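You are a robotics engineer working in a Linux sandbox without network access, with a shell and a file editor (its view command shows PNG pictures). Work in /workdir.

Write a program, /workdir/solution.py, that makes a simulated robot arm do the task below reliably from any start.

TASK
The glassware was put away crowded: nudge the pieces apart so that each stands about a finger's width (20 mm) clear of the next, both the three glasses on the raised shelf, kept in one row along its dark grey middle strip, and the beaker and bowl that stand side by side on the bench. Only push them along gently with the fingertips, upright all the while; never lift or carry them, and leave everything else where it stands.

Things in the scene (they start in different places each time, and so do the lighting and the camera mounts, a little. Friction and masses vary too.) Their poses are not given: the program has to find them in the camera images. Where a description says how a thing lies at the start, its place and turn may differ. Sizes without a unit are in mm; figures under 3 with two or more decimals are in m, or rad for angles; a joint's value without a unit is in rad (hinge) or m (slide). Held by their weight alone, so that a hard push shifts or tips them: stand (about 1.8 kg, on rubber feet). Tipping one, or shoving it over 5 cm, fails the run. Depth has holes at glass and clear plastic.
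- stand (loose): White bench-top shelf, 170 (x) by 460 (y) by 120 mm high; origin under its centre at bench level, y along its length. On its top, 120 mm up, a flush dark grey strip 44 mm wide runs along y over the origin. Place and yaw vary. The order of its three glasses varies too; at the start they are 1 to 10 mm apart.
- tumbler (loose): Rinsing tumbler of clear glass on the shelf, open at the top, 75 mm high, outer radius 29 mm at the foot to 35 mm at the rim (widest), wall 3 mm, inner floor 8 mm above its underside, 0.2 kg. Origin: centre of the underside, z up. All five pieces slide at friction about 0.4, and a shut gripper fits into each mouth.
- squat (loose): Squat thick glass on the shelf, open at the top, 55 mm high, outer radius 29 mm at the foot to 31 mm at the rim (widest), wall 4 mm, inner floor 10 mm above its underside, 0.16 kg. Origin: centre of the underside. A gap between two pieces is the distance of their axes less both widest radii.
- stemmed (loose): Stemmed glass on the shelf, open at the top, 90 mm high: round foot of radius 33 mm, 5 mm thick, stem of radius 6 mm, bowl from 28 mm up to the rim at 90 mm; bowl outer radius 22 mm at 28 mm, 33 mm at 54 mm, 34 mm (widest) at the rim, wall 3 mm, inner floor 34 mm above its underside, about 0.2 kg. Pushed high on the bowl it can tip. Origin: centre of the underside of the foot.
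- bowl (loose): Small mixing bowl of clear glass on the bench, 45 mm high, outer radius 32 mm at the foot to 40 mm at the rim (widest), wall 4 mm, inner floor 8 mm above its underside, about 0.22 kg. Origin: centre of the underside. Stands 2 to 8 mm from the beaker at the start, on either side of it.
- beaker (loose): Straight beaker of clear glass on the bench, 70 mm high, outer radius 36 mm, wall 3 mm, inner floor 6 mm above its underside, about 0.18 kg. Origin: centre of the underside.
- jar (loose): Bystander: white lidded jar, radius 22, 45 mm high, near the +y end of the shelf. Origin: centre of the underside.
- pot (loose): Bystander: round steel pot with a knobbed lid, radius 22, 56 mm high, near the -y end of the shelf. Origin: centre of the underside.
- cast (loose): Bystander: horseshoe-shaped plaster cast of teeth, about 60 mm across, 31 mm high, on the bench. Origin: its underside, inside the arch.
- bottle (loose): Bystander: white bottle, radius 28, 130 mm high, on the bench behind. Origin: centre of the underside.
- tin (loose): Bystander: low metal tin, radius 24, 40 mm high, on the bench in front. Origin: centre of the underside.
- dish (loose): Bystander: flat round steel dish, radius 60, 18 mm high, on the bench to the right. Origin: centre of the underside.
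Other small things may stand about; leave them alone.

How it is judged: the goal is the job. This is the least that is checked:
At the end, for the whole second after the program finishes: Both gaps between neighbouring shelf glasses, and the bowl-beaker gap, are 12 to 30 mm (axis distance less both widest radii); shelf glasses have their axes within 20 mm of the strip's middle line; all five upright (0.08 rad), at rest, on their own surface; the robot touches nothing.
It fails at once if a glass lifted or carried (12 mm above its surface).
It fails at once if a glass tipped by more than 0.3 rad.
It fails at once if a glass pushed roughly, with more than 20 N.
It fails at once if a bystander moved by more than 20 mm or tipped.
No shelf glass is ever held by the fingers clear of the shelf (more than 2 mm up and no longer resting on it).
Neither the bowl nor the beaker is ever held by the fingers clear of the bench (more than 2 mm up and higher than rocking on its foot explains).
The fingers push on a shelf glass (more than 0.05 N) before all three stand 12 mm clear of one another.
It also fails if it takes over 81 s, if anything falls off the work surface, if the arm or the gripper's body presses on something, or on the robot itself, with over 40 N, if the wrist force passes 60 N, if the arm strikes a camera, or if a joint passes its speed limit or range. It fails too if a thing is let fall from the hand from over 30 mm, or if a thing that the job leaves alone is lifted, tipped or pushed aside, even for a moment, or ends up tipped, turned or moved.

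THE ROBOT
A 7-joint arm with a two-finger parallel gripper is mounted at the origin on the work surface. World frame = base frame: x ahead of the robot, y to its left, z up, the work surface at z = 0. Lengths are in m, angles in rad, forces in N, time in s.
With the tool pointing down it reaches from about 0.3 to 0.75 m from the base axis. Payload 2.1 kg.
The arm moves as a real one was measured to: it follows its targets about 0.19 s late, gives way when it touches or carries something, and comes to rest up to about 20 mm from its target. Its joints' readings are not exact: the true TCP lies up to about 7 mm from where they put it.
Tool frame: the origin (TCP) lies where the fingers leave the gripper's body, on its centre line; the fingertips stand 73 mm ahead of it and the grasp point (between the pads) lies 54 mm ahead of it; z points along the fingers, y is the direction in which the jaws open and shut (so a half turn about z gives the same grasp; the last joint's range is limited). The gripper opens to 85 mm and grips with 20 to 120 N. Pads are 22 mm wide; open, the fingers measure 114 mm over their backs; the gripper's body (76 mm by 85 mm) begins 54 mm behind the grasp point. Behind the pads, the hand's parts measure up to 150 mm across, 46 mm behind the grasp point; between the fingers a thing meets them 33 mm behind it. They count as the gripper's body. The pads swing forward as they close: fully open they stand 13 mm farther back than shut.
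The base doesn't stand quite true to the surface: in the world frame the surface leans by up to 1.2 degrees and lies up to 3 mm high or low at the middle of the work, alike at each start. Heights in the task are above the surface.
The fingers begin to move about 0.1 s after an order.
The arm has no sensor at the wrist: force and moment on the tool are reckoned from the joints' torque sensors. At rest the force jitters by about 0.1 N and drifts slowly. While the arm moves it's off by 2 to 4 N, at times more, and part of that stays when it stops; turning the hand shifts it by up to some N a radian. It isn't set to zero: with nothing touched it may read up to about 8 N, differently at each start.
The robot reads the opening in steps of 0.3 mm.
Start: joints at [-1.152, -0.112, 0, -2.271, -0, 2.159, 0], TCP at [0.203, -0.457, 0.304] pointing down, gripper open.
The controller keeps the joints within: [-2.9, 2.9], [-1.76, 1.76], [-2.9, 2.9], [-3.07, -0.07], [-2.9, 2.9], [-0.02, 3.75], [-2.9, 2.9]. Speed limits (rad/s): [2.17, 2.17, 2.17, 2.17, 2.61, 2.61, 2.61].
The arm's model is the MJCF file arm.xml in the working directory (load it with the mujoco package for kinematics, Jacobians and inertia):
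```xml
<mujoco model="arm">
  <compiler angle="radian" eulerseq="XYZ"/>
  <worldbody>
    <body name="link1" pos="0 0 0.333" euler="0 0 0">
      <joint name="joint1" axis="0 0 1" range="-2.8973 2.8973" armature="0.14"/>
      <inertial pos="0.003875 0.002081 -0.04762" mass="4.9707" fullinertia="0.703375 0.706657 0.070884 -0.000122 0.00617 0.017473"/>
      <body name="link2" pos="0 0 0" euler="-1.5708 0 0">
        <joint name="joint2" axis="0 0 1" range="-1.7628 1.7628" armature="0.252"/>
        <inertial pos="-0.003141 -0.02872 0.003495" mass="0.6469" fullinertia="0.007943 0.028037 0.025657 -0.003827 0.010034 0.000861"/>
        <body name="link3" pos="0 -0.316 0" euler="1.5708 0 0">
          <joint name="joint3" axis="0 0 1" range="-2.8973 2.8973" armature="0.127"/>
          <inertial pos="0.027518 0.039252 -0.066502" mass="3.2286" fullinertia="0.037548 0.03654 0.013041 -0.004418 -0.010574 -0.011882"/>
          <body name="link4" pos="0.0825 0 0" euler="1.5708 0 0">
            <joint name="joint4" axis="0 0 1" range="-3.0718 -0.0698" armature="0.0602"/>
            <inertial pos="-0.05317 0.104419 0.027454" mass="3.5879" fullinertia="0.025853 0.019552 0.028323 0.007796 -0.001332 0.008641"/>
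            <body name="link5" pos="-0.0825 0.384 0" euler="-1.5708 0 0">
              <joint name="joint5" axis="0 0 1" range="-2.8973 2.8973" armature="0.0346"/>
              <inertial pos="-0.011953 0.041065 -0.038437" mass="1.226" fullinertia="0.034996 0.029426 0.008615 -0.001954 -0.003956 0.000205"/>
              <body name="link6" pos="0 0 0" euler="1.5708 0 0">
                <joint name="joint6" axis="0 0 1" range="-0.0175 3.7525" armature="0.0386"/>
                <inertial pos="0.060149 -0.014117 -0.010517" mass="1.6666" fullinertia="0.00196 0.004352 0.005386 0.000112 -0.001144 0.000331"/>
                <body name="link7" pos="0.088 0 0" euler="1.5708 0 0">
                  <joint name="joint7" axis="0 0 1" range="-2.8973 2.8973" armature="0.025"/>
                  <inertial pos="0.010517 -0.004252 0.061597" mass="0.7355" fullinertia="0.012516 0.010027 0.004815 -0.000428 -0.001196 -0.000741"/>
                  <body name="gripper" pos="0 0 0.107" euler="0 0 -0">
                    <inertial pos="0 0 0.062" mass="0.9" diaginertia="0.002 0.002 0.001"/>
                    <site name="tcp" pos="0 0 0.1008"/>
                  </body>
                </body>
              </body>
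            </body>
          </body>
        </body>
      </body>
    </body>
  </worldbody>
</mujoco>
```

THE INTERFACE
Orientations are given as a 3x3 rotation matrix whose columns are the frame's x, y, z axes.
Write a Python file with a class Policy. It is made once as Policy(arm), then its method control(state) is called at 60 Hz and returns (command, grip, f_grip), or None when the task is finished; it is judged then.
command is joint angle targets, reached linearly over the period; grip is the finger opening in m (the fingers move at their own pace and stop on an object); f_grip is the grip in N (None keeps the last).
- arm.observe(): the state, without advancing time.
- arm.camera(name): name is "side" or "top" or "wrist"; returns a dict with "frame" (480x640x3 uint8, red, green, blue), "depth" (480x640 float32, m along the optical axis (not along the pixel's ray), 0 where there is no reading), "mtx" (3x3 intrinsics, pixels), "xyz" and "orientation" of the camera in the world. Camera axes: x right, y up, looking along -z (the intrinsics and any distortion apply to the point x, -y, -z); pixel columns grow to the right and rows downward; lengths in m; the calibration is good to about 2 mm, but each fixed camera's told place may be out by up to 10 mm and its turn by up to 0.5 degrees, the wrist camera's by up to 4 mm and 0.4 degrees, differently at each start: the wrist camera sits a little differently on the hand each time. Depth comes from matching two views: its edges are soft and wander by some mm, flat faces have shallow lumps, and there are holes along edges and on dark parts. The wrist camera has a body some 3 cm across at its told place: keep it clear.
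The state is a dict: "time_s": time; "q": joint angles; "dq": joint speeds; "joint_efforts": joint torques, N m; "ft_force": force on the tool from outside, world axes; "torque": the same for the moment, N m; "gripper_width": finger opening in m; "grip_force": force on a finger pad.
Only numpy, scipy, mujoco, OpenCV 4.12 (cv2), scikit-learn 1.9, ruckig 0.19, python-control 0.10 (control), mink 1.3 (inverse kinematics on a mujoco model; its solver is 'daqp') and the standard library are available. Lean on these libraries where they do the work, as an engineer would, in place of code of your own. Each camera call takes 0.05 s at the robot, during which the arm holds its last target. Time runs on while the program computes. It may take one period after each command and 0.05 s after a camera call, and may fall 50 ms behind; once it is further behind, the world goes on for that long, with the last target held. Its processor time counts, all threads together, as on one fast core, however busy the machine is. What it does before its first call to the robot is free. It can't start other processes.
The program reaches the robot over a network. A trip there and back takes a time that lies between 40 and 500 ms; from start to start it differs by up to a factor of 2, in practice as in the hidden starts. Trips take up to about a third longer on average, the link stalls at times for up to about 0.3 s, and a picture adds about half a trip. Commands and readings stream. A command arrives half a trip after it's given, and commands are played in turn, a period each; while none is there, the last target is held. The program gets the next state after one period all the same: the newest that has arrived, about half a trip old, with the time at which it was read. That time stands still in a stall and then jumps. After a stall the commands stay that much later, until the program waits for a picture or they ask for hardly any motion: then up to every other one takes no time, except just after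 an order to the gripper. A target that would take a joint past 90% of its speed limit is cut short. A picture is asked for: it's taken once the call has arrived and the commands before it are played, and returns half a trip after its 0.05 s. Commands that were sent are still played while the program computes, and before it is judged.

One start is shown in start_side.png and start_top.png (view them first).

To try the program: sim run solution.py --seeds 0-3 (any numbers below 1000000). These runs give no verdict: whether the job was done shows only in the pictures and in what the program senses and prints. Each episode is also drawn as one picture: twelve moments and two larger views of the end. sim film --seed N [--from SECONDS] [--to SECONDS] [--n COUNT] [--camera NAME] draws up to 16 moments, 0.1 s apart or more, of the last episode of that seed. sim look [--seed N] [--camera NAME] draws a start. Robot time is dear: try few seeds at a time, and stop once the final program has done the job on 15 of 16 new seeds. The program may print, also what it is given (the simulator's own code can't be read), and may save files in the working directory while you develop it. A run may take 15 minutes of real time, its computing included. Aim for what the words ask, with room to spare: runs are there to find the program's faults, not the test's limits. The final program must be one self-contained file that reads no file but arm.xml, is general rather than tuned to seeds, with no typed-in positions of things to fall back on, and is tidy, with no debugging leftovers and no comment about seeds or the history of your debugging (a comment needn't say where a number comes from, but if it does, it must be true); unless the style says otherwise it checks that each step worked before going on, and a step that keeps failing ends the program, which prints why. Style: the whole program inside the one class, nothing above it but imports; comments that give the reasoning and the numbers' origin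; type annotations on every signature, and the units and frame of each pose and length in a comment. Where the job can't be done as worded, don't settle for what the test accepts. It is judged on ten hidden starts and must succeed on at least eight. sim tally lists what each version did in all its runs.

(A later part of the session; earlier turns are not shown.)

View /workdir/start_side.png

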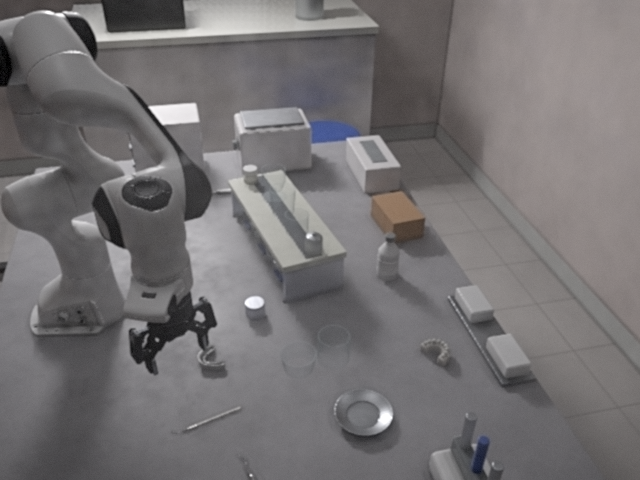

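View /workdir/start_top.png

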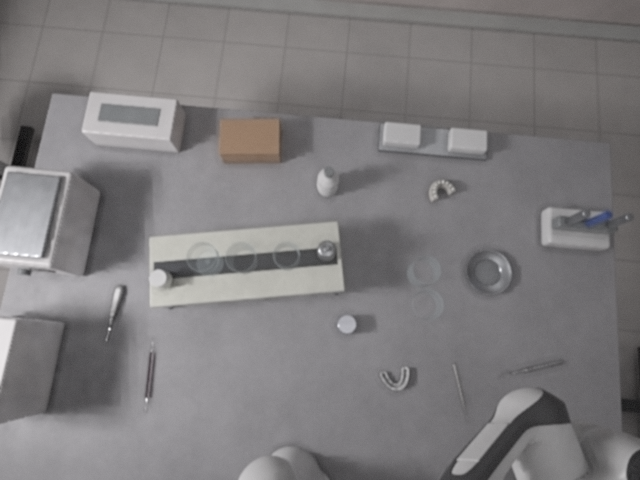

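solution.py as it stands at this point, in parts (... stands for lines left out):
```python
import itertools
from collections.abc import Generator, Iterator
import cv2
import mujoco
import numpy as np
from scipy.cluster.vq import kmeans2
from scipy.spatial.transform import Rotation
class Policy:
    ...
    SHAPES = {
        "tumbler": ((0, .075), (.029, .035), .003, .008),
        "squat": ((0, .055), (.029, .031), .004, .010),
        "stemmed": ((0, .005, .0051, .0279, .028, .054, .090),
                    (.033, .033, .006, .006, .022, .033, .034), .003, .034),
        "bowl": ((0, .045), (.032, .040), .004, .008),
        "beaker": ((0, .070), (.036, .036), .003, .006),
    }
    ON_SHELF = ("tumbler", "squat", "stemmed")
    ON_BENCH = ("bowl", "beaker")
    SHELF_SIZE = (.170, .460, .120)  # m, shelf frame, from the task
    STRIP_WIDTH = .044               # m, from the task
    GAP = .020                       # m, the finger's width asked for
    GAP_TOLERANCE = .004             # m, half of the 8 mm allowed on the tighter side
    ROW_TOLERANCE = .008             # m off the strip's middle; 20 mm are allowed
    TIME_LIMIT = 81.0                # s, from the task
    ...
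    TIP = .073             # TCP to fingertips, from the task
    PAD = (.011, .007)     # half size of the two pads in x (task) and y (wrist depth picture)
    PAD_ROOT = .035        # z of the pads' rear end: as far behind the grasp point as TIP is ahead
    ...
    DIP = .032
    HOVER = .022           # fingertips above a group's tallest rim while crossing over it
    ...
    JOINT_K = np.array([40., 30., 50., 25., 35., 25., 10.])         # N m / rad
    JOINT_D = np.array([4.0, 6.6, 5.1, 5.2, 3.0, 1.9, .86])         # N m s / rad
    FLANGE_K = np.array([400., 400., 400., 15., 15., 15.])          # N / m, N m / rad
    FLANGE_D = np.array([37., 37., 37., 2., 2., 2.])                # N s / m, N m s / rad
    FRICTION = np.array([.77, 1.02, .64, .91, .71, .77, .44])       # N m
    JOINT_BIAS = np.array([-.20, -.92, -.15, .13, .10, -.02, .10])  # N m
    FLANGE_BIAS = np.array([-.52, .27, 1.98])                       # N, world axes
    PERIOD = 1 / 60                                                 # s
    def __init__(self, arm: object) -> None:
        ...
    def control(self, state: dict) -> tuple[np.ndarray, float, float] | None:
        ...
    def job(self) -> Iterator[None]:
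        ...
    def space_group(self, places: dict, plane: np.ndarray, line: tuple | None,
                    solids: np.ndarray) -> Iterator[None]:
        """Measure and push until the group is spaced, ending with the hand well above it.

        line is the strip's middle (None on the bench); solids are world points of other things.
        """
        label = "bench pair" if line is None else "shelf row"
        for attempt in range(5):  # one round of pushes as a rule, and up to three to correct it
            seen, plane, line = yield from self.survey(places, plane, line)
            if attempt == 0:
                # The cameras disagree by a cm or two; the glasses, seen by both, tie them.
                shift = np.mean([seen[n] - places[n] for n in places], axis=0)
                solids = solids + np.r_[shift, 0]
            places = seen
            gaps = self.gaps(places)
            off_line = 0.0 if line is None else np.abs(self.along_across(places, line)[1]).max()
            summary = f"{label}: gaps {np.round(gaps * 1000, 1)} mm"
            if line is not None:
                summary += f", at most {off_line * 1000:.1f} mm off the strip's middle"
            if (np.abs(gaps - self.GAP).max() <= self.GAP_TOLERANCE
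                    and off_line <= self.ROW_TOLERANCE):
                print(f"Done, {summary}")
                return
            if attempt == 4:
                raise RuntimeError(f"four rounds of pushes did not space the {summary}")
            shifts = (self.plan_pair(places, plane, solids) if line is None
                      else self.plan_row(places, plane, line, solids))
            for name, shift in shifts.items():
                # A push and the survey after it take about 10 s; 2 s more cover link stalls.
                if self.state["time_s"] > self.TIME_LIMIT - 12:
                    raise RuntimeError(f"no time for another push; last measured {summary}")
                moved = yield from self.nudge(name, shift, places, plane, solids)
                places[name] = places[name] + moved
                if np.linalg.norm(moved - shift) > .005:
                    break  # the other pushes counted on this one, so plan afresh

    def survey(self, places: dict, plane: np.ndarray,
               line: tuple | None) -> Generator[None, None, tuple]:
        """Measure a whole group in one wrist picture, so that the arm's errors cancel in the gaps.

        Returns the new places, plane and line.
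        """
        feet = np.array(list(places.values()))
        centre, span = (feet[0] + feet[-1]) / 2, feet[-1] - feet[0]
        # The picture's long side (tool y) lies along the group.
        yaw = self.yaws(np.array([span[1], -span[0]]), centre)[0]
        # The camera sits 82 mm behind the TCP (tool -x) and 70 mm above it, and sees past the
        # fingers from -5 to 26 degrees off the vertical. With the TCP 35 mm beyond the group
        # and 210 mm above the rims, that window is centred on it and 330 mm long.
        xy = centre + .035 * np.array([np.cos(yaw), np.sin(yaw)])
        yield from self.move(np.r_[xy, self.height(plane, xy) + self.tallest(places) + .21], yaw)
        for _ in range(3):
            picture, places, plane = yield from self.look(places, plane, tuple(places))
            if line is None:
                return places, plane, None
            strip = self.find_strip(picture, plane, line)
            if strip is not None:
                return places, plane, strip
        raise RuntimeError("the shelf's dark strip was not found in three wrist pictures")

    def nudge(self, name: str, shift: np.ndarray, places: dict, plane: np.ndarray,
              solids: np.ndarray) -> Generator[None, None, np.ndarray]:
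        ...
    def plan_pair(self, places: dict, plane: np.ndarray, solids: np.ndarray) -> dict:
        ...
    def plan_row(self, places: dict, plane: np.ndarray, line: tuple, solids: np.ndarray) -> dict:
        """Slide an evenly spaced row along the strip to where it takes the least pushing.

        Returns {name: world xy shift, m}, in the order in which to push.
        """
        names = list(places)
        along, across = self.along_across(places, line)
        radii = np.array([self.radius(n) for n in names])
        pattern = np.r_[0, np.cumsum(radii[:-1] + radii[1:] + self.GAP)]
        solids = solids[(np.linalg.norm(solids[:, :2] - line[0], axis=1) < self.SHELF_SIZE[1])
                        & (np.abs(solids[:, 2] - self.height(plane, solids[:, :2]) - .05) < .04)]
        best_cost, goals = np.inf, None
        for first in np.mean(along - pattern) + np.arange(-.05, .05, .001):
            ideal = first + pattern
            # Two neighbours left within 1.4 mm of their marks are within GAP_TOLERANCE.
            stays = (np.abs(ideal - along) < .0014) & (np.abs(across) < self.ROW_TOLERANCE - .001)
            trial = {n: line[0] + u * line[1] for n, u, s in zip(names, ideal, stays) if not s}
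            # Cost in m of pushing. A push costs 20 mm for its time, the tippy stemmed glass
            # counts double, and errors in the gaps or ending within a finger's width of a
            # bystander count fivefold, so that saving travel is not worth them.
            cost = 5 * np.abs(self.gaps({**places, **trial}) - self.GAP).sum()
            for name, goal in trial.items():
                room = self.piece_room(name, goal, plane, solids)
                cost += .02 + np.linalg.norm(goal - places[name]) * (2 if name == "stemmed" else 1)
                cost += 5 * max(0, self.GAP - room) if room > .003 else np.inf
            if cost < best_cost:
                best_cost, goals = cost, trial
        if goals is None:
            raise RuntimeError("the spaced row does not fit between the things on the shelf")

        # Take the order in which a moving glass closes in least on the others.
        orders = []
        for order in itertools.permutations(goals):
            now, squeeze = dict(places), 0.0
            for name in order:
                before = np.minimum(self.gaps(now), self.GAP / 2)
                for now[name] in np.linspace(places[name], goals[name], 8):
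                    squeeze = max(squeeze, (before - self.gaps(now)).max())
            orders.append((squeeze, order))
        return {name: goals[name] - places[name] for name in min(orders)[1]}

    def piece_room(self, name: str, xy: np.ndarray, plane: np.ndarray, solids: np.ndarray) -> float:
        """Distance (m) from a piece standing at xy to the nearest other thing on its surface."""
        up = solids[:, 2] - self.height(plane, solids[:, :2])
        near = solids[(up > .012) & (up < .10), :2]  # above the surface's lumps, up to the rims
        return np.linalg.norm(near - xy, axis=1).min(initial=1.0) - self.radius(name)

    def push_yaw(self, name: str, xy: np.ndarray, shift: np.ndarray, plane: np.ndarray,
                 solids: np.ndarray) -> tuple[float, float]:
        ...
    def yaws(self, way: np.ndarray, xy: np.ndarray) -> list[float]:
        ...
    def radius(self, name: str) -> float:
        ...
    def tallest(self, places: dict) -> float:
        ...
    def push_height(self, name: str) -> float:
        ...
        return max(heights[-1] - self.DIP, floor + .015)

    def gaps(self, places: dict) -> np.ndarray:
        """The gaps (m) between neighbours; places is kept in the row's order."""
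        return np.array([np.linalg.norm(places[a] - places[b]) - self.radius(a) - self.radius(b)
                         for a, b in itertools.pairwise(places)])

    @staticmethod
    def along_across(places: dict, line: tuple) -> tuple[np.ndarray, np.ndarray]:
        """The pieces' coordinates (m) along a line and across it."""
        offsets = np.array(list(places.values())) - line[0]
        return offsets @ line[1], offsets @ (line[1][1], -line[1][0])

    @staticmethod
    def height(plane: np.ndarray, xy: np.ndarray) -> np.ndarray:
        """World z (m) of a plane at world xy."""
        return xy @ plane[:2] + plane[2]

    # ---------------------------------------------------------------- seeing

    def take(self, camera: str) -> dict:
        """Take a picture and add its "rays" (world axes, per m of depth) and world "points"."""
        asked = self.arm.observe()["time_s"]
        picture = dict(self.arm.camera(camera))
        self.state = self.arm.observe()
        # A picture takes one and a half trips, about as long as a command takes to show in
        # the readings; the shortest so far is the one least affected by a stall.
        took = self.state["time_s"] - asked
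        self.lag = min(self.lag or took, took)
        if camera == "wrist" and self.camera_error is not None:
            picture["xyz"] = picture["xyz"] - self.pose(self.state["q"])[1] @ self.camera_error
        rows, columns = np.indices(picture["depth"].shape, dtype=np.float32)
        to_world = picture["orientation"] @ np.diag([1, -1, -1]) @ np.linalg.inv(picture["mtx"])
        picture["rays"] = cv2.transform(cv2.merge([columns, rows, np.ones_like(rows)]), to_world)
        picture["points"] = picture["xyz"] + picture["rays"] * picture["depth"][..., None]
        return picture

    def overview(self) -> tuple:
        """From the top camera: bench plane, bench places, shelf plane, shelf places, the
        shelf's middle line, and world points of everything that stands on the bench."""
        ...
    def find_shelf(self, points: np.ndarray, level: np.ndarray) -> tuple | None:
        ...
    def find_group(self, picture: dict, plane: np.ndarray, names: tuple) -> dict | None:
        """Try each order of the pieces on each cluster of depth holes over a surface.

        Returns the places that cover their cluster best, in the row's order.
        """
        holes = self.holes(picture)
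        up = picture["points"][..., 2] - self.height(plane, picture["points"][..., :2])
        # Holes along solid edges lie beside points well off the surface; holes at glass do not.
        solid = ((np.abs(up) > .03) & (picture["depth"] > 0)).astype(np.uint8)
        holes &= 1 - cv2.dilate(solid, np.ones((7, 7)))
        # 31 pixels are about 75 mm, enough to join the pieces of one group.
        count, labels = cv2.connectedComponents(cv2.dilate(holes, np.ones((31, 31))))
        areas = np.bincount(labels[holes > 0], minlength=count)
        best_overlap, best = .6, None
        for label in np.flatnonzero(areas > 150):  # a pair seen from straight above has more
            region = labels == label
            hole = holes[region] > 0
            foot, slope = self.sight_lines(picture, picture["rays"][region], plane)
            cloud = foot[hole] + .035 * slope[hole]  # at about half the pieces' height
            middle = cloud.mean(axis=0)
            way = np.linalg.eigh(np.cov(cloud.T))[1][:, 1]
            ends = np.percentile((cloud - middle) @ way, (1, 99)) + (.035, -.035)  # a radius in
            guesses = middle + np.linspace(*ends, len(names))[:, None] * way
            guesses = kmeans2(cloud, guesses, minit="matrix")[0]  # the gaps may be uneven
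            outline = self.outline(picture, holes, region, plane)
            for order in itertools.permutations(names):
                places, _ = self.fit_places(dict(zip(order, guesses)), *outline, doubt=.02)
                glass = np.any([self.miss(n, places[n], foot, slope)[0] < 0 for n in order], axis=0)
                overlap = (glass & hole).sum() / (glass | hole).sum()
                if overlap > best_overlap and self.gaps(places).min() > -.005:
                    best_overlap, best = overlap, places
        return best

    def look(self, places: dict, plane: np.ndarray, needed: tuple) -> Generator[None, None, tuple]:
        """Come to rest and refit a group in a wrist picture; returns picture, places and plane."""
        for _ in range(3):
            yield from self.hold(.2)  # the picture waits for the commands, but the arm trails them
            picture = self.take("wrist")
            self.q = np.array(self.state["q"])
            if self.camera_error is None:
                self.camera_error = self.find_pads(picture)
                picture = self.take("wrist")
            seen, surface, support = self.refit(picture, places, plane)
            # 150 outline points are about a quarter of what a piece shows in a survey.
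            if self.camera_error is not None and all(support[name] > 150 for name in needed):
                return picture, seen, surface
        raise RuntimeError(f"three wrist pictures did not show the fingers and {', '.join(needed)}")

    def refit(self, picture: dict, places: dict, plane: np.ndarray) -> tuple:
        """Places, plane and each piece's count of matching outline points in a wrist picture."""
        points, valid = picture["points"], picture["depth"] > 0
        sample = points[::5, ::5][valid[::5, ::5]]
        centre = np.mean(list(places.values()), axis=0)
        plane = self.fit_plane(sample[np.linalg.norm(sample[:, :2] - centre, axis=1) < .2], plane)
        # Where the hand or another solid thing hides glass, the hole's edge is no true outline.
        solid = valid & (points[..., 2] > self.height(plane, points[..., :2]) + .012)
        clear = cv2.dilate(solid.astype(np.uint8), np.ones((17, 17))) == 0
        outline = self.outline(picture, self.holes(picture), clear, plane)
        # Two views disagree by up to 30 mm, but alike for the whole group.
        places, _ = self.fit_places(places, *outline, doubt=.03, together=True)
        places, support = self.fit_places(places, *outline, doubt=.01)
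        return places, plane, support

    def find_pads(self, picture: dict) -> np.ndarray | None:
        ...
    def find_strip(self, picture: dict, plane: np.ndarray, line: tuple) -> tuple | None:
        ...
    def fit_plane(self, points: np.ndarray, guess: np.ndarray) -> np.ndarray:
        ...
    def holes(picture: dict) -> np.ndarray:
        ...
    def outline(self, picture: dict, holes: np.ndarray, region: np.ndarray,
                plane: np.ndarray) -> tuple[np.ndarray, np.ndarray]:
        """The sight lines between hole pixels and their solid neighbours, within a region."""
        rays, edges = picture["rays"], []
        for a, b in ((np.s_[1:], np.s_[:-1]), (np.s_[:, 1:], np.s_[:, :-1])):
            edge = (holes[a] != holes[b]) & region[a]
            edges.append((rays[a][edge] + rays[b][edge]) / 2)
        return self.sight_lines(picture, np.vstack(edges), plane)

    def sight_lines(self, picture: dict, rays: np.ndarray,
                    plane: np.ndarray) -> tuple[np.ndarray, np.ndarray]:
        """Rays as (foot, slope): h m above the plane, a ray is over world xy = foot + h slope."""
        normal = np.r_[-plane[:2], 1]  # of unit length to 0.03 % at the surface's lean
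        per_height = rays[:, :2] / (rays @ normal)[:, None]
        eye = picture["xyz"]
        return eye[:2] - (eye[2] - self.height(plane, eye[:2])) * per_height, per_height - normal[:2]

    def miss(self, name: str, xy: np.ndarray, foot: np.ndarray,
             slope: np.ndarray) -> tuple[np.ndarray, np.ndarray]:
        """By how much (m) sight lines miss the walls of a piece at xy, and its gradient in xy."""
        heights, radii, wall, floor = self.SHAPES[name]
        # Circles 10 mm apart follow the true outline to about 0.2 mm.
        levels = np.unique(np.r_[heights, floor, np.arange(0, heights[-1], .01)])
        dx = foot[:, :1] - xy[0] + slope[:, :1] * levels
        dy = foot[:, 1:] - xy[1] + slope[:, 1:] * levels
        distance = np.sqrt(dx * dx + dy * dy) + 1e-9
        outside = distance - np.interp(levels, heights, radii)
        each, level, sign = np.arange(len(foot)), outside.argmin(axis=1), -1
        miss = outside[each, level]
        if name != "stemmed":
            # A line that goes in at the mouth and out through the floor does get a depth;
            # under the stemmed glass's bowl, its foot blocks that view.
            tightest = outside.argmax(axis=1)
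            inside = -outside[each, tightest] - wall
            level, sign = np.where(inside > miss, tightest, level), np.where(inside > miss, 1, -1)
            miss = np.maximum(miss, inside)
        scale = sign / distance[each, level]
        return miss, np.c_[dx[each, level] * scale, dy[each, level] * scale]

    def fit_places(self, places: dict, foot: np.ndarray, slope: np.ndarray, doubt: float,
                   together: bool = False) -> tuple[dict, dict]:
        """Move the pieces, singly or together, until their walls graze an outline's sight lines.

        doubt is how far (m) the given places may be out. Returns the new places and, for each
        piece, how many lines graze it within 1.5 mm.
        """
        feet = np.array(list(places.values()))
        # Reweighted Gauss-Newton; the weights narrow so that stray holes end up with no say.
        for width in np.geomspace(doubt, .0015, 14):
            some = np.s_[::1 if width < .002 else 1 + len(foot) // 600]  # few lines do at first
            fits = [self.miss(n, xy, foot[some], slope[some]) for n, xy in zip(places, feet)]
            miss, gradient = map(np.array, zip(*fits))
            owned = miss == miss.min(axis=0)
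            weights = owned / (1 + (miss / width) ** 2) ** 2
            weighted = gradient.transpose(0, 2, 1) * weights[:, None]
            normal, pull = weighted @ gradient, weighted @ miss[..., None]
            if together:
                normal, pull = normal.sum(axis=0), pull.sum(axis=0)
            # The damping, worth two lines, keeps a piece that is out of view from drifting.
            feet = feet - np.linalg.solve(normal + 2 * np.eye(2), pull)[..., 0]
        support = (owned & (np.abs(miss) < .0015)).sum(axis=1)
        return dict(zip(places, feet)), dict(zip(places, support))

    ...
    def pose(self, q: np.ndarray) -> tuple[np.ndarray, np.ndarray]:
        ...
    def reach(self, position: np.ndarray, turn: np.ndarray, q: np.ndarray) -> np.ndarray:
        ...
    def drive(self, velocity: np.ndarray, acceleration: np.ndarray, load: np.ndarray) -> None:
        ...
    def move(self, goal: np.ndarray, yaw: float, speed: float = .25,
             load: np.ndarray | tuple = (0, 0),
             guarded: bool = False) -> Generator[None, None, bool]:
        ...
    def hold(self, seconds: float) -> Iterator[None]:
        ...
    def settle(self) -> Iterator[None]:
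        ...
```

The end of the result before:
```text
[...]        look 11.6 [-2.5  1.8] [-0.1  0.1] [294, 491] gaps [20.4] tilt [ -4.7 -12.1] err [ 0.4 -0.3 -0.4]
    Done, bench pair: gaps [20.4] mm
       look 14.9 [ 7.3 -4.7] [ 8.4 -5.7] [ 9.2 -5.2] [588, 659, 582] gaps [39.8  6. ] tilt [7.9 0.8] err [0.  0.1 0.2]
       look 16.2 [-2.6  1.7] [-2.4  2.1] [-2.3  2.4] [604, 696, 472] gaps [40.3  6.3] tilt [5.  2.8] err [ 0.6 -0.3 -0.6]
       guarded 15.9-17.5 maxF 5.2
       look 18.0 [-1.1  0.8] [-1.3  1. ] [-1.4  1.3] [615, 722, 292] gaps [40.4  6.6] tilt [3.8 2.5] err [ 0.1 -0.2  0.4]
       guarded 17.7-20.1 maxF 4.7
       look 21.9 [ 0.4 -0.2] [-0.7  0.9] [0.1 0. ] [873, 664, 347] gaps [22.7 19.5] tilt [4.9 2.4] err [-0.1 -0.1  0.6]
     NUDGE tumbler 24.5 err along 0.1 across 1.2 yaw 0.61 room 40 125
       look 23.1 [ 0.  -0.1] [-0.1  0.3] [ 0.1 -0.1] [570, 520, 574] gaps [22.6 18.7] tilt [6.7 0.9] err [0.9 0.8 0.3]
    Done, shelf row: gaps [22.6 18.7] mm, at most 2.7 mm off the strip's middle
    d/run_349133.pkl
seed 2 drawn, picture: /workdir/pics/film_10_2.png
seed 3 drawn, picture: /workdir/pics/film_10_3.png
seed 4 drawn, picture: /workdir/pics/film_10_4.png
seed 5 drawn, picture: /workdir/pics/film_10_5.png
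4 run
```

```bash
cd /workdir; cat > ov.py <<'E'
import pickle,sys,numpy as np,cv2
from solution import Policy
class A:
    def observe(s): return s.c['st']
    def camera(s,n): return s.c
ims=[]
for arg in sys.argv[1:]:
    f,i=arg.split(':'); P,L=pickle.load(open(f'd/run_{f}.pkl','rb')); a=A(); a.c=P[int(i)]; p=Policy(a); pic=p.take('x')
    pl,plane,_=a.c['fit']; foot,sl=p.sight_lines(pic,pic['rays'].reshape(-1,3),plane)
    g=np.any([p.miss(n,pl[n],foot,sl)[0]<0 for n in pl],0).reshape(480,640); h=pic['depth']==0
    im=pic['frame'][...,::-1].copy(); im[g&h]=im[g&h]//2+np.uint8((0,70,0)); im[g&~h]=(255,80,0); im[h&~g]=(0,0,255); ims.append(im)
if len(ims)%2: ims.append(ims[0]*0)
cv2.imwrite('m.png',np.vstack([np.hstack(ims[i:i+2]) for i in range(0,len(ims),2)]))
E
python ov.py 349133:2 349133:6 364827:2 364827:5 339109:11 339109:12
```

View /workdir/m.png

View /workdir/pics/film_10_3.png

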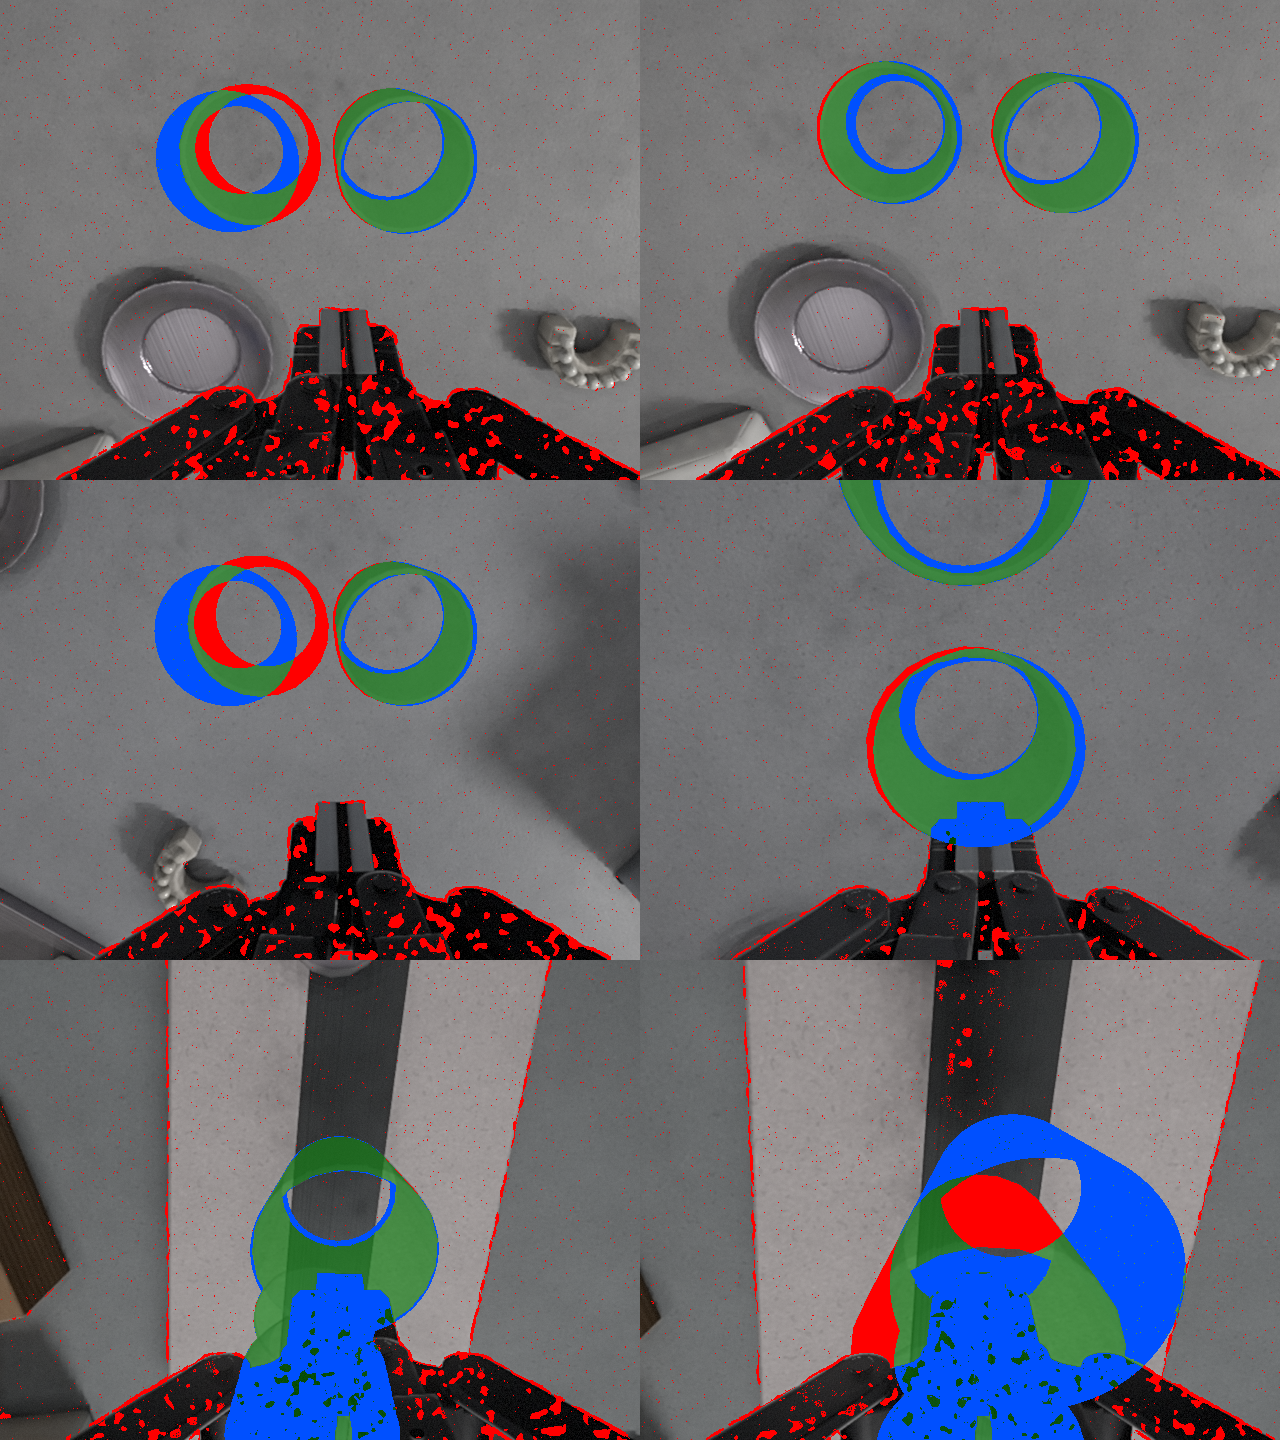

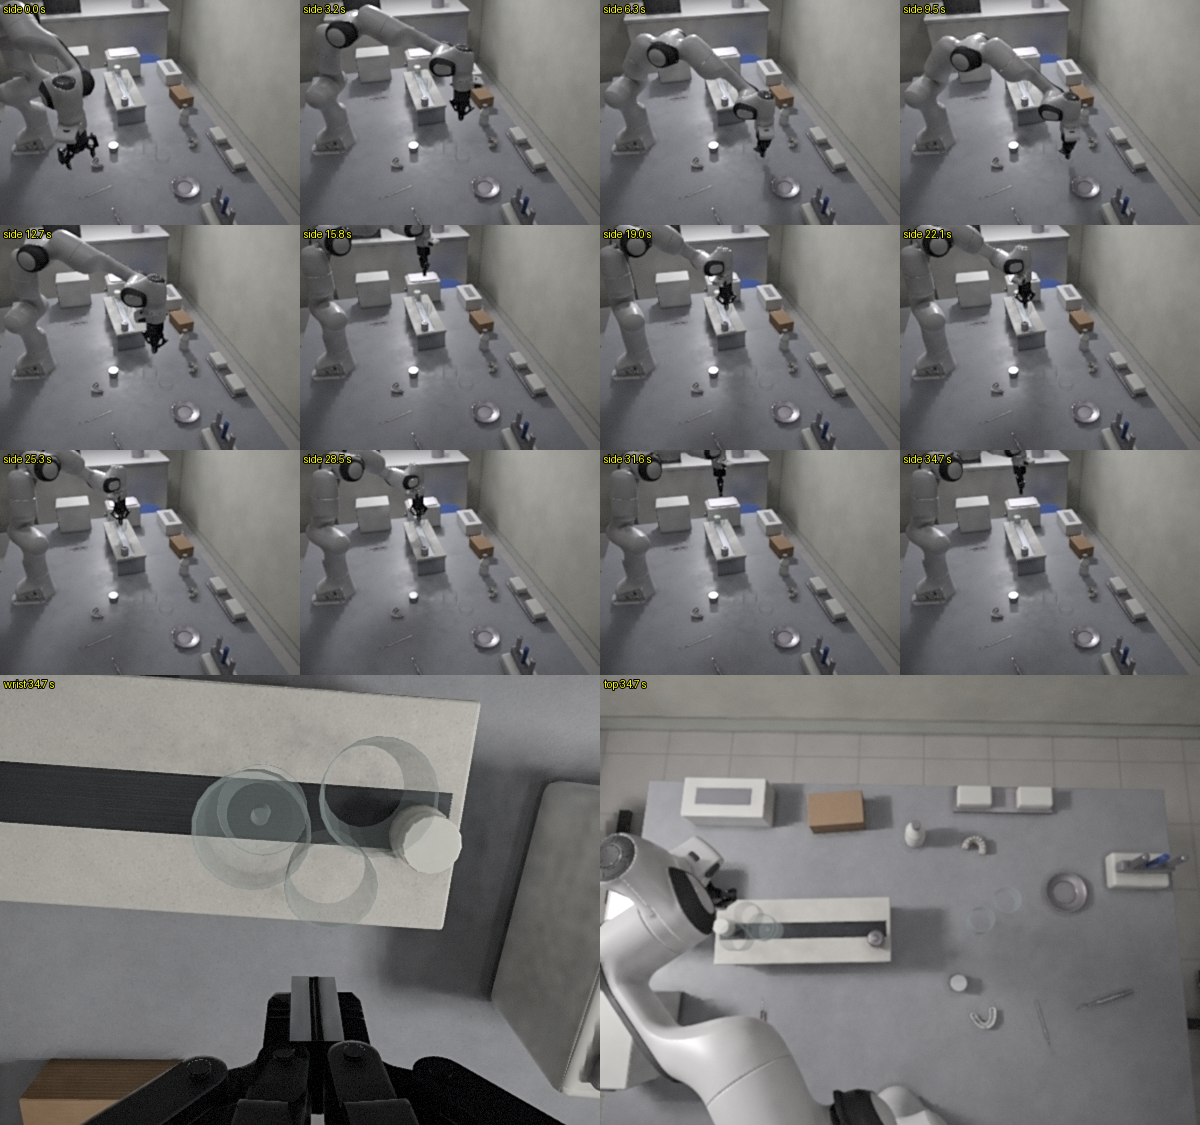

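```bash
cd /workdir; cat > ed.py <<'E'
s=open('solution.py').read()
def rep(a,b):
    global s
    assert s.count(a)==1,(s.count(a),a)
    s=s.replace(a,b)
def between(a,b,new):
    global s
    i=s.index(a); j=s.index(b,i); s=s[:i]+new+s[j:]
def save(): open('solution.py','w').write(s)
E
python - <<'E'
from ed import *
rep("tightest = outside.argmax(axis=1)","tightest = np.where(levels >= floor, outside, -np.inf).argmax(axis=1)")
between("    @staticmethod\n    def holes","    def sight_lines",'''    @staticmethod
    def holes(picture: dict, least: int) -> np.ndarray:
        """Mask of the patches without depth that have more than the least number of pixels."""
        empty = (picture["depth"] == 0).astype(np.uint8)
        _, labels, stats, _ = cv2.connectedComponentsWithStats(empty)
        return empty & (stats[:, cv2.CC_STAT_AREA] > least)[labels]

    def outline(self, picture: dict, holes: np.ndarray, region: np.ndarray,
                plane: np.ndarray) -> tuple[np.ndarray, np.ndarray, np.ndarray]:
        """The sight lines along the holes' edges within a region, and for each the way out of
        its hole (world xy)."""
        within, without = [], []
        for pair in ((np.s_[1:], np.s_[:-1]), (np.s_[:, 1:], np.s_[:, :-1])):
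            for a, b in itertools.permutations(pair):
                edge = (holes[a] > holes[b]) & region[a]
                within.append(picture["rays"][a][edge])
                without.append(picture["rays"][b][edge])
        within, without = np.vstack(within), np.vstack(without)
        foot, slope = self.sight_lines(picture, (within + without) / 2, plane)
        return foot, slope, self.sight_lines(picture, without, plane)[0] - foot

''')
rep("holes = self.holes(picture)\n","holes = self.holes(picture, 20)  # speckles have only a few pixels\n")
rep('''    def fit_places(self, places: dict, foot: np.ndarray, slope: np.ndarray, doubt: float,
''','''    def fit_places(self, places: dict, outline: tuple, doubt: float,
''')
rep('''            some = np.s_[::1 if width < .002 else 1 + len(foot) // 600]  # few lines do at first
            fits = [self.miss(n, xy, foot[some], slope[some]) for n, xy in zip(places, feet)]
''','''            stride = 1 if width < .002 else 1 + len(outline[0]) // 600  # few lines do at first
            foot, slope, way_out = (part[::stride] for part in outline)
            fits = [self.miss(name, xy, foot, slope) for name, xy in zip(places, feet)]
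''')
rep('''            owned = miss == miss.min(axis=0)
''','''            # A line belongs to the nearest piece, provided the glass is on the same side of it.
            owned = (miss == miss.min(axis=0)) & ((gradient * way_out).sum(axis=2) < 0)
''')
rep("guesses)), *outline, doubt","guesses)), outline, doubt")
between("        # Where the hand or another","        return places, plane, support",'''        # Beside the hand, a bystander or the shelf's edge, a hole's edge is no outline of glass.
        other = valid & (np.abs(points[..., 2] - self.height(plane, points[..., :2])) > .015)
        clear = cv2.dilate(other.astype(np.uint8), np.ones((17, 17))) == 0
        # A piece covers thousands of pixels here, far more than a dropout on the dark strip.
        outline = self.outline(picture, self.holes(picture, 800), clear, plane)
        # Two views disagree alike for the whole group, so it first moves as one.
        places, _ = self.fit_places(places, outline, doubt, together=True)
        places, support = self.fit_places(places, outline, doubt=.008)
''')
rep("def refit(self, picture: dict, places: dict, plane: np.ndarray)","def refit(self, picture: dict, places: dict, plane: np.ndarray, doubt: float)")
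rep("self.refit(picture, places, plane)","self.refit(picture, places, plane, doubt)")
rep('''needed: tuple) -> Generator[None, None, tuple]:
        """Come to rest and refit a group in a wrist picture; returns picture, places and plane."""''','''needed: tuple,
             doubt: float = .008) -> Generator[None, None, tuple]:
        """Come to rest and refit a group in a wrist picture; returns picture, places and plane.

        doubt is how far (m) the places may be out: as a rule, by the joints' reading error.
        """''')
rep('''            picture, places, plane = yield from self.look(places, plane, tuple(places))
''','''            # The top and wrist cameras have been seen to disagree by up to 30 mm.
            picture, places, plane = yield from self.look(places, plane, tuple(places), doubt=.03)
''')
rep('''        pattern = np.r_[0, np.cumsum(radii[:-1] + radii[1:] + self.GAP)]
''','''        # The row keeps its order, which may run with the line or against it.
        pattern = np.r_[0, np.cumsum(radii[:-1] + radii[1:] + self.GAP)]
        pattern *= np.sign(along[-1] - along[0])
''')
rep('''            for name, shift in shifts.items():
''','''            for name, shift in shifts.items():
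                self.check_path(name, shift, places)
''')
rep('''    def piece_room(''','''    def check_path(self, name: str, shift: np.ndarray, places: dict) -> None:
        """Refuse a shift (world xy, m) that is more than a nudge or that runs into a neighbour."""
        least = min(self.gaps({**places, name: places[name] + share * shift}).min()
                    for share in np.linspace(0, 1, 8))
        if np.linalg.norm(shift) > 3 * self.GAP or least < min(0, self.gaps(places).min()):
            raise RuntimeError(f"a push of {np.round(shift * 1000)} mm on the {name} is not safe")

    def piece_room(''')
rep("places[name] = places[name] + moved","places = {**places, name: places[name] + moved}")
save()
t=open('tail.txt').read().replace("def refit(s,p,pl,plane)","def refit(s,p,pl,plane,d)").replace("refit(p,pl,plane)","refit(p,pl,plane,d)").replace("['fit']=r","['fit']=r; s.P[-1]['in']=(dict(pl),plane,d)")
open('tail.txt','w').write(t)
E
cat > re.py.txt <<'E'
E
rm re.py.txt; cat > replay.py <<'E'
import pickle,sys,numpy as np,cv2
from solution import Policy
np.set_printoptions(precision=1,suppress=True,linewidth=200,legacy='1.25')
class A:
    def observe(s): return s.c['st']
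    def camera(s,n): return s.c
for f in sys.argv[1:]:
    P,L=pickle.load(open(f'd/run_{f}.pkl','rb')); a=A(); a.c=P[0]; p=Policy(a); r=p.overview(); print(f,p.gaps(r[1])*1e3,p.gaps(r[3])*1e3,{k:v*1e3 for k,v in p.plan_row(r[3],r[2],r[4],r[5]).items()})
    for i,c in enumerate(P[:14]):
        if 'fit' not in c: continue
        a.c=c; pl,plane,_=c['fit']
        if f=='339109' and i==12: pl=P[11]['fit'][0]
        s=p.refit(p.take('x'),pl,plane,.008); s=p.refit(p.take('x'),s[0],plane,.008); c['fit']=s
        print('  ',i,*[v*1e3 for v in s[0].values()],list(s[2].values()),p.gaps(s[0])*1e3)
    pickle.dump((P,L),open(f'd/run_r{f}.pkl','wb'))
E
python replay.py 349133 364827 339109 352264; python ov.py r349133:4 r349133:6 r349133:11 r364827:5 r339109:11 r339109:12
```

View /workdir/m.png

```text
349133 [6.5] [40.2  5.7] {'tumbler': array([-19.5, -15.5])}
   2 [ 481.7 -415.4] [ 515.1 -339.6] [754, 884] [6.8]
   3 [ 481.8 -413.7] [ 515.2 -338. ] [974, 726] [6.7]
   4 [ 482.1 -412.2] [ 515.3 -335.9] [973, 909] [7.2]
   5 [ 476.6 -427.1] [ 515.1 -338.9] [1027, 642] [20.2]
   6 [ 476.2 -429.1] [ 515.2 -339.8] [743, 887] [21.5]
   7 [446.7 104. ] [480.5 204.4] [470.7 278.8] [699, 741, 582] [39.9  6. ]
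   8 [444.3 105.7] [478.  206.4] [468.5 281.2] [753, 820, 472] [40.2  6.4]
   9 [442.9 106.8] [476.7 207.5] [467.  282.5] [824, 786, 285] [40.2  6.6]
   10 [444.6 105.5] [457.  193.4] [468.5 281.1] [1055, 892, 329] [22.7 19.5]
   11 [446.8 103.8] [459.5 191.6] [470.8 278.7] [685, 639, 572] [22.7 18.8]
364827 [2.3] [16.2 41.7] {'squat': array([-2. ,  4.1]), 'tumbler': array([ 12.9, -16. ])}
   2 [ 573.  -292.3] [ 526.7 -229.3] [740, 874] [2.2]
   3 [ 572.3 -290.5] [ 525.7 -227.8] [977, 724] [2.1]
   4 [ 572.5 -289.1] [ 525.4 -225.6] [788, 1172] [3.1]
   5 [ 586.1 -305.4] [ 525.7 -227.4] [1056, 459] [22.6]
   6 [ 584.4 -307.9] [ 524.3 -230.2] [737, 852] [22.1]
   7 [492.1 417. ] [488.9 251.9] [472.3 358.1] [20, 632, 665] [100.1  41.4]
   8 [492.  171.7] [486.2 253.2] [469.9 358.6] [690, 509, 0] [16.7 40.7]
   9 [491.1 172.7] [485.3 254.6] [468.9 359.8] [707, 676, 0] [17.1 40.5]
   10 [475.6 380.9] [471.2 316.3] [456.2 410. ] [121, 133, 685] [-0.2 28.8]
   11 [460.6 410.1] [481.3 270.2] [469.7 365.3] [169, 39, 36] [76.4 29.8]
   12 [502.7 380.5] [518.7 257.6] [486.1 334.8] [77, 0, 268] [58.9 17.8]
   13 [461.1 410. ] [491.2 257.3] [485.9 335.4] [188, 2, 350] [90.6 12.3]
339109 [4.3] [ 3.8 38.9] {'squat': array([-12.8, -16.7]), 'tumbler': array([ -1.7, -16.7])}
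   2 [ 474.4 -346.9] [ 495.6 -269.9] [911, 764] [3.9]
   3 [ 474.3 -343.5] [ 495.6 -266.4] [668, 929] [4.]
   4 [ 474.  -342.4] [ 495.4 -264.7] [1095, 799] [4.6]
   5 [ 474.3 -343.3] [ 500.7 -251.2] [465, 1052] [19.8]
   6 [ 474.4 -347.3] [ 500.7 -255.2] [870, 738] [19.7]
   7 [578.4 191.1] [600.3 260.4] [627.9 359.6] [797, 515, 707] [ 3.7 38. ]
   8 [575.6 194.2] [597.2 263.2] [625.3 362.9] [0, 507, 849] [ 3.3 38.6]
   9 [573.7 195. ] [595.8 263.8] [623.4 363.9] [0, 487, 865] [ 3.2 38.9]
   10 [575.5 194.1] [597.4 263.1] [612.  347.9] [0, 731, 837] [ 3.4 21. ]
   11 [576.5 192.2] [597.6 261.6] [612.7 345.7] [948, 80, 0] [ 3.5 20.4]
   12 [575.1 193.5] [596.2 262.9] [611.3 347. ] [874, 0, 0] [ 3.5 20.4]
   13 [576.4 192.3] [597.6 261.7] [612.6 345.8] [946, 71, 0] [ 3.6 20.4]
352264 [2.8] [15.1 37.7] {'squat': array([  1.7, -12.3]), 'tumbler': array([11.4,  3.6])}
   2 [ 574.  -251.9] [ 496.2 -265.6] [868, 723] [3.1]
   3 [ 573.1 -247.8] [ 495.1 -262.4] [1090, 1056] [3.3]
   4 [ 573.1 -246.7] [ 495.1 -261.5] [892, 1282] [3.3]
   5 [ 592.6 -243.3] [ 495. -262.] [1221, 551] [23.4]
   6 [ 593.3 -247.8] [ 496.7 -265.6] [898, 758] [22.2]
   7 [445.5  29.2] [451.9 112.2] [480.4 211.1] [561, 657, 695] [14.2 36.9]
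```

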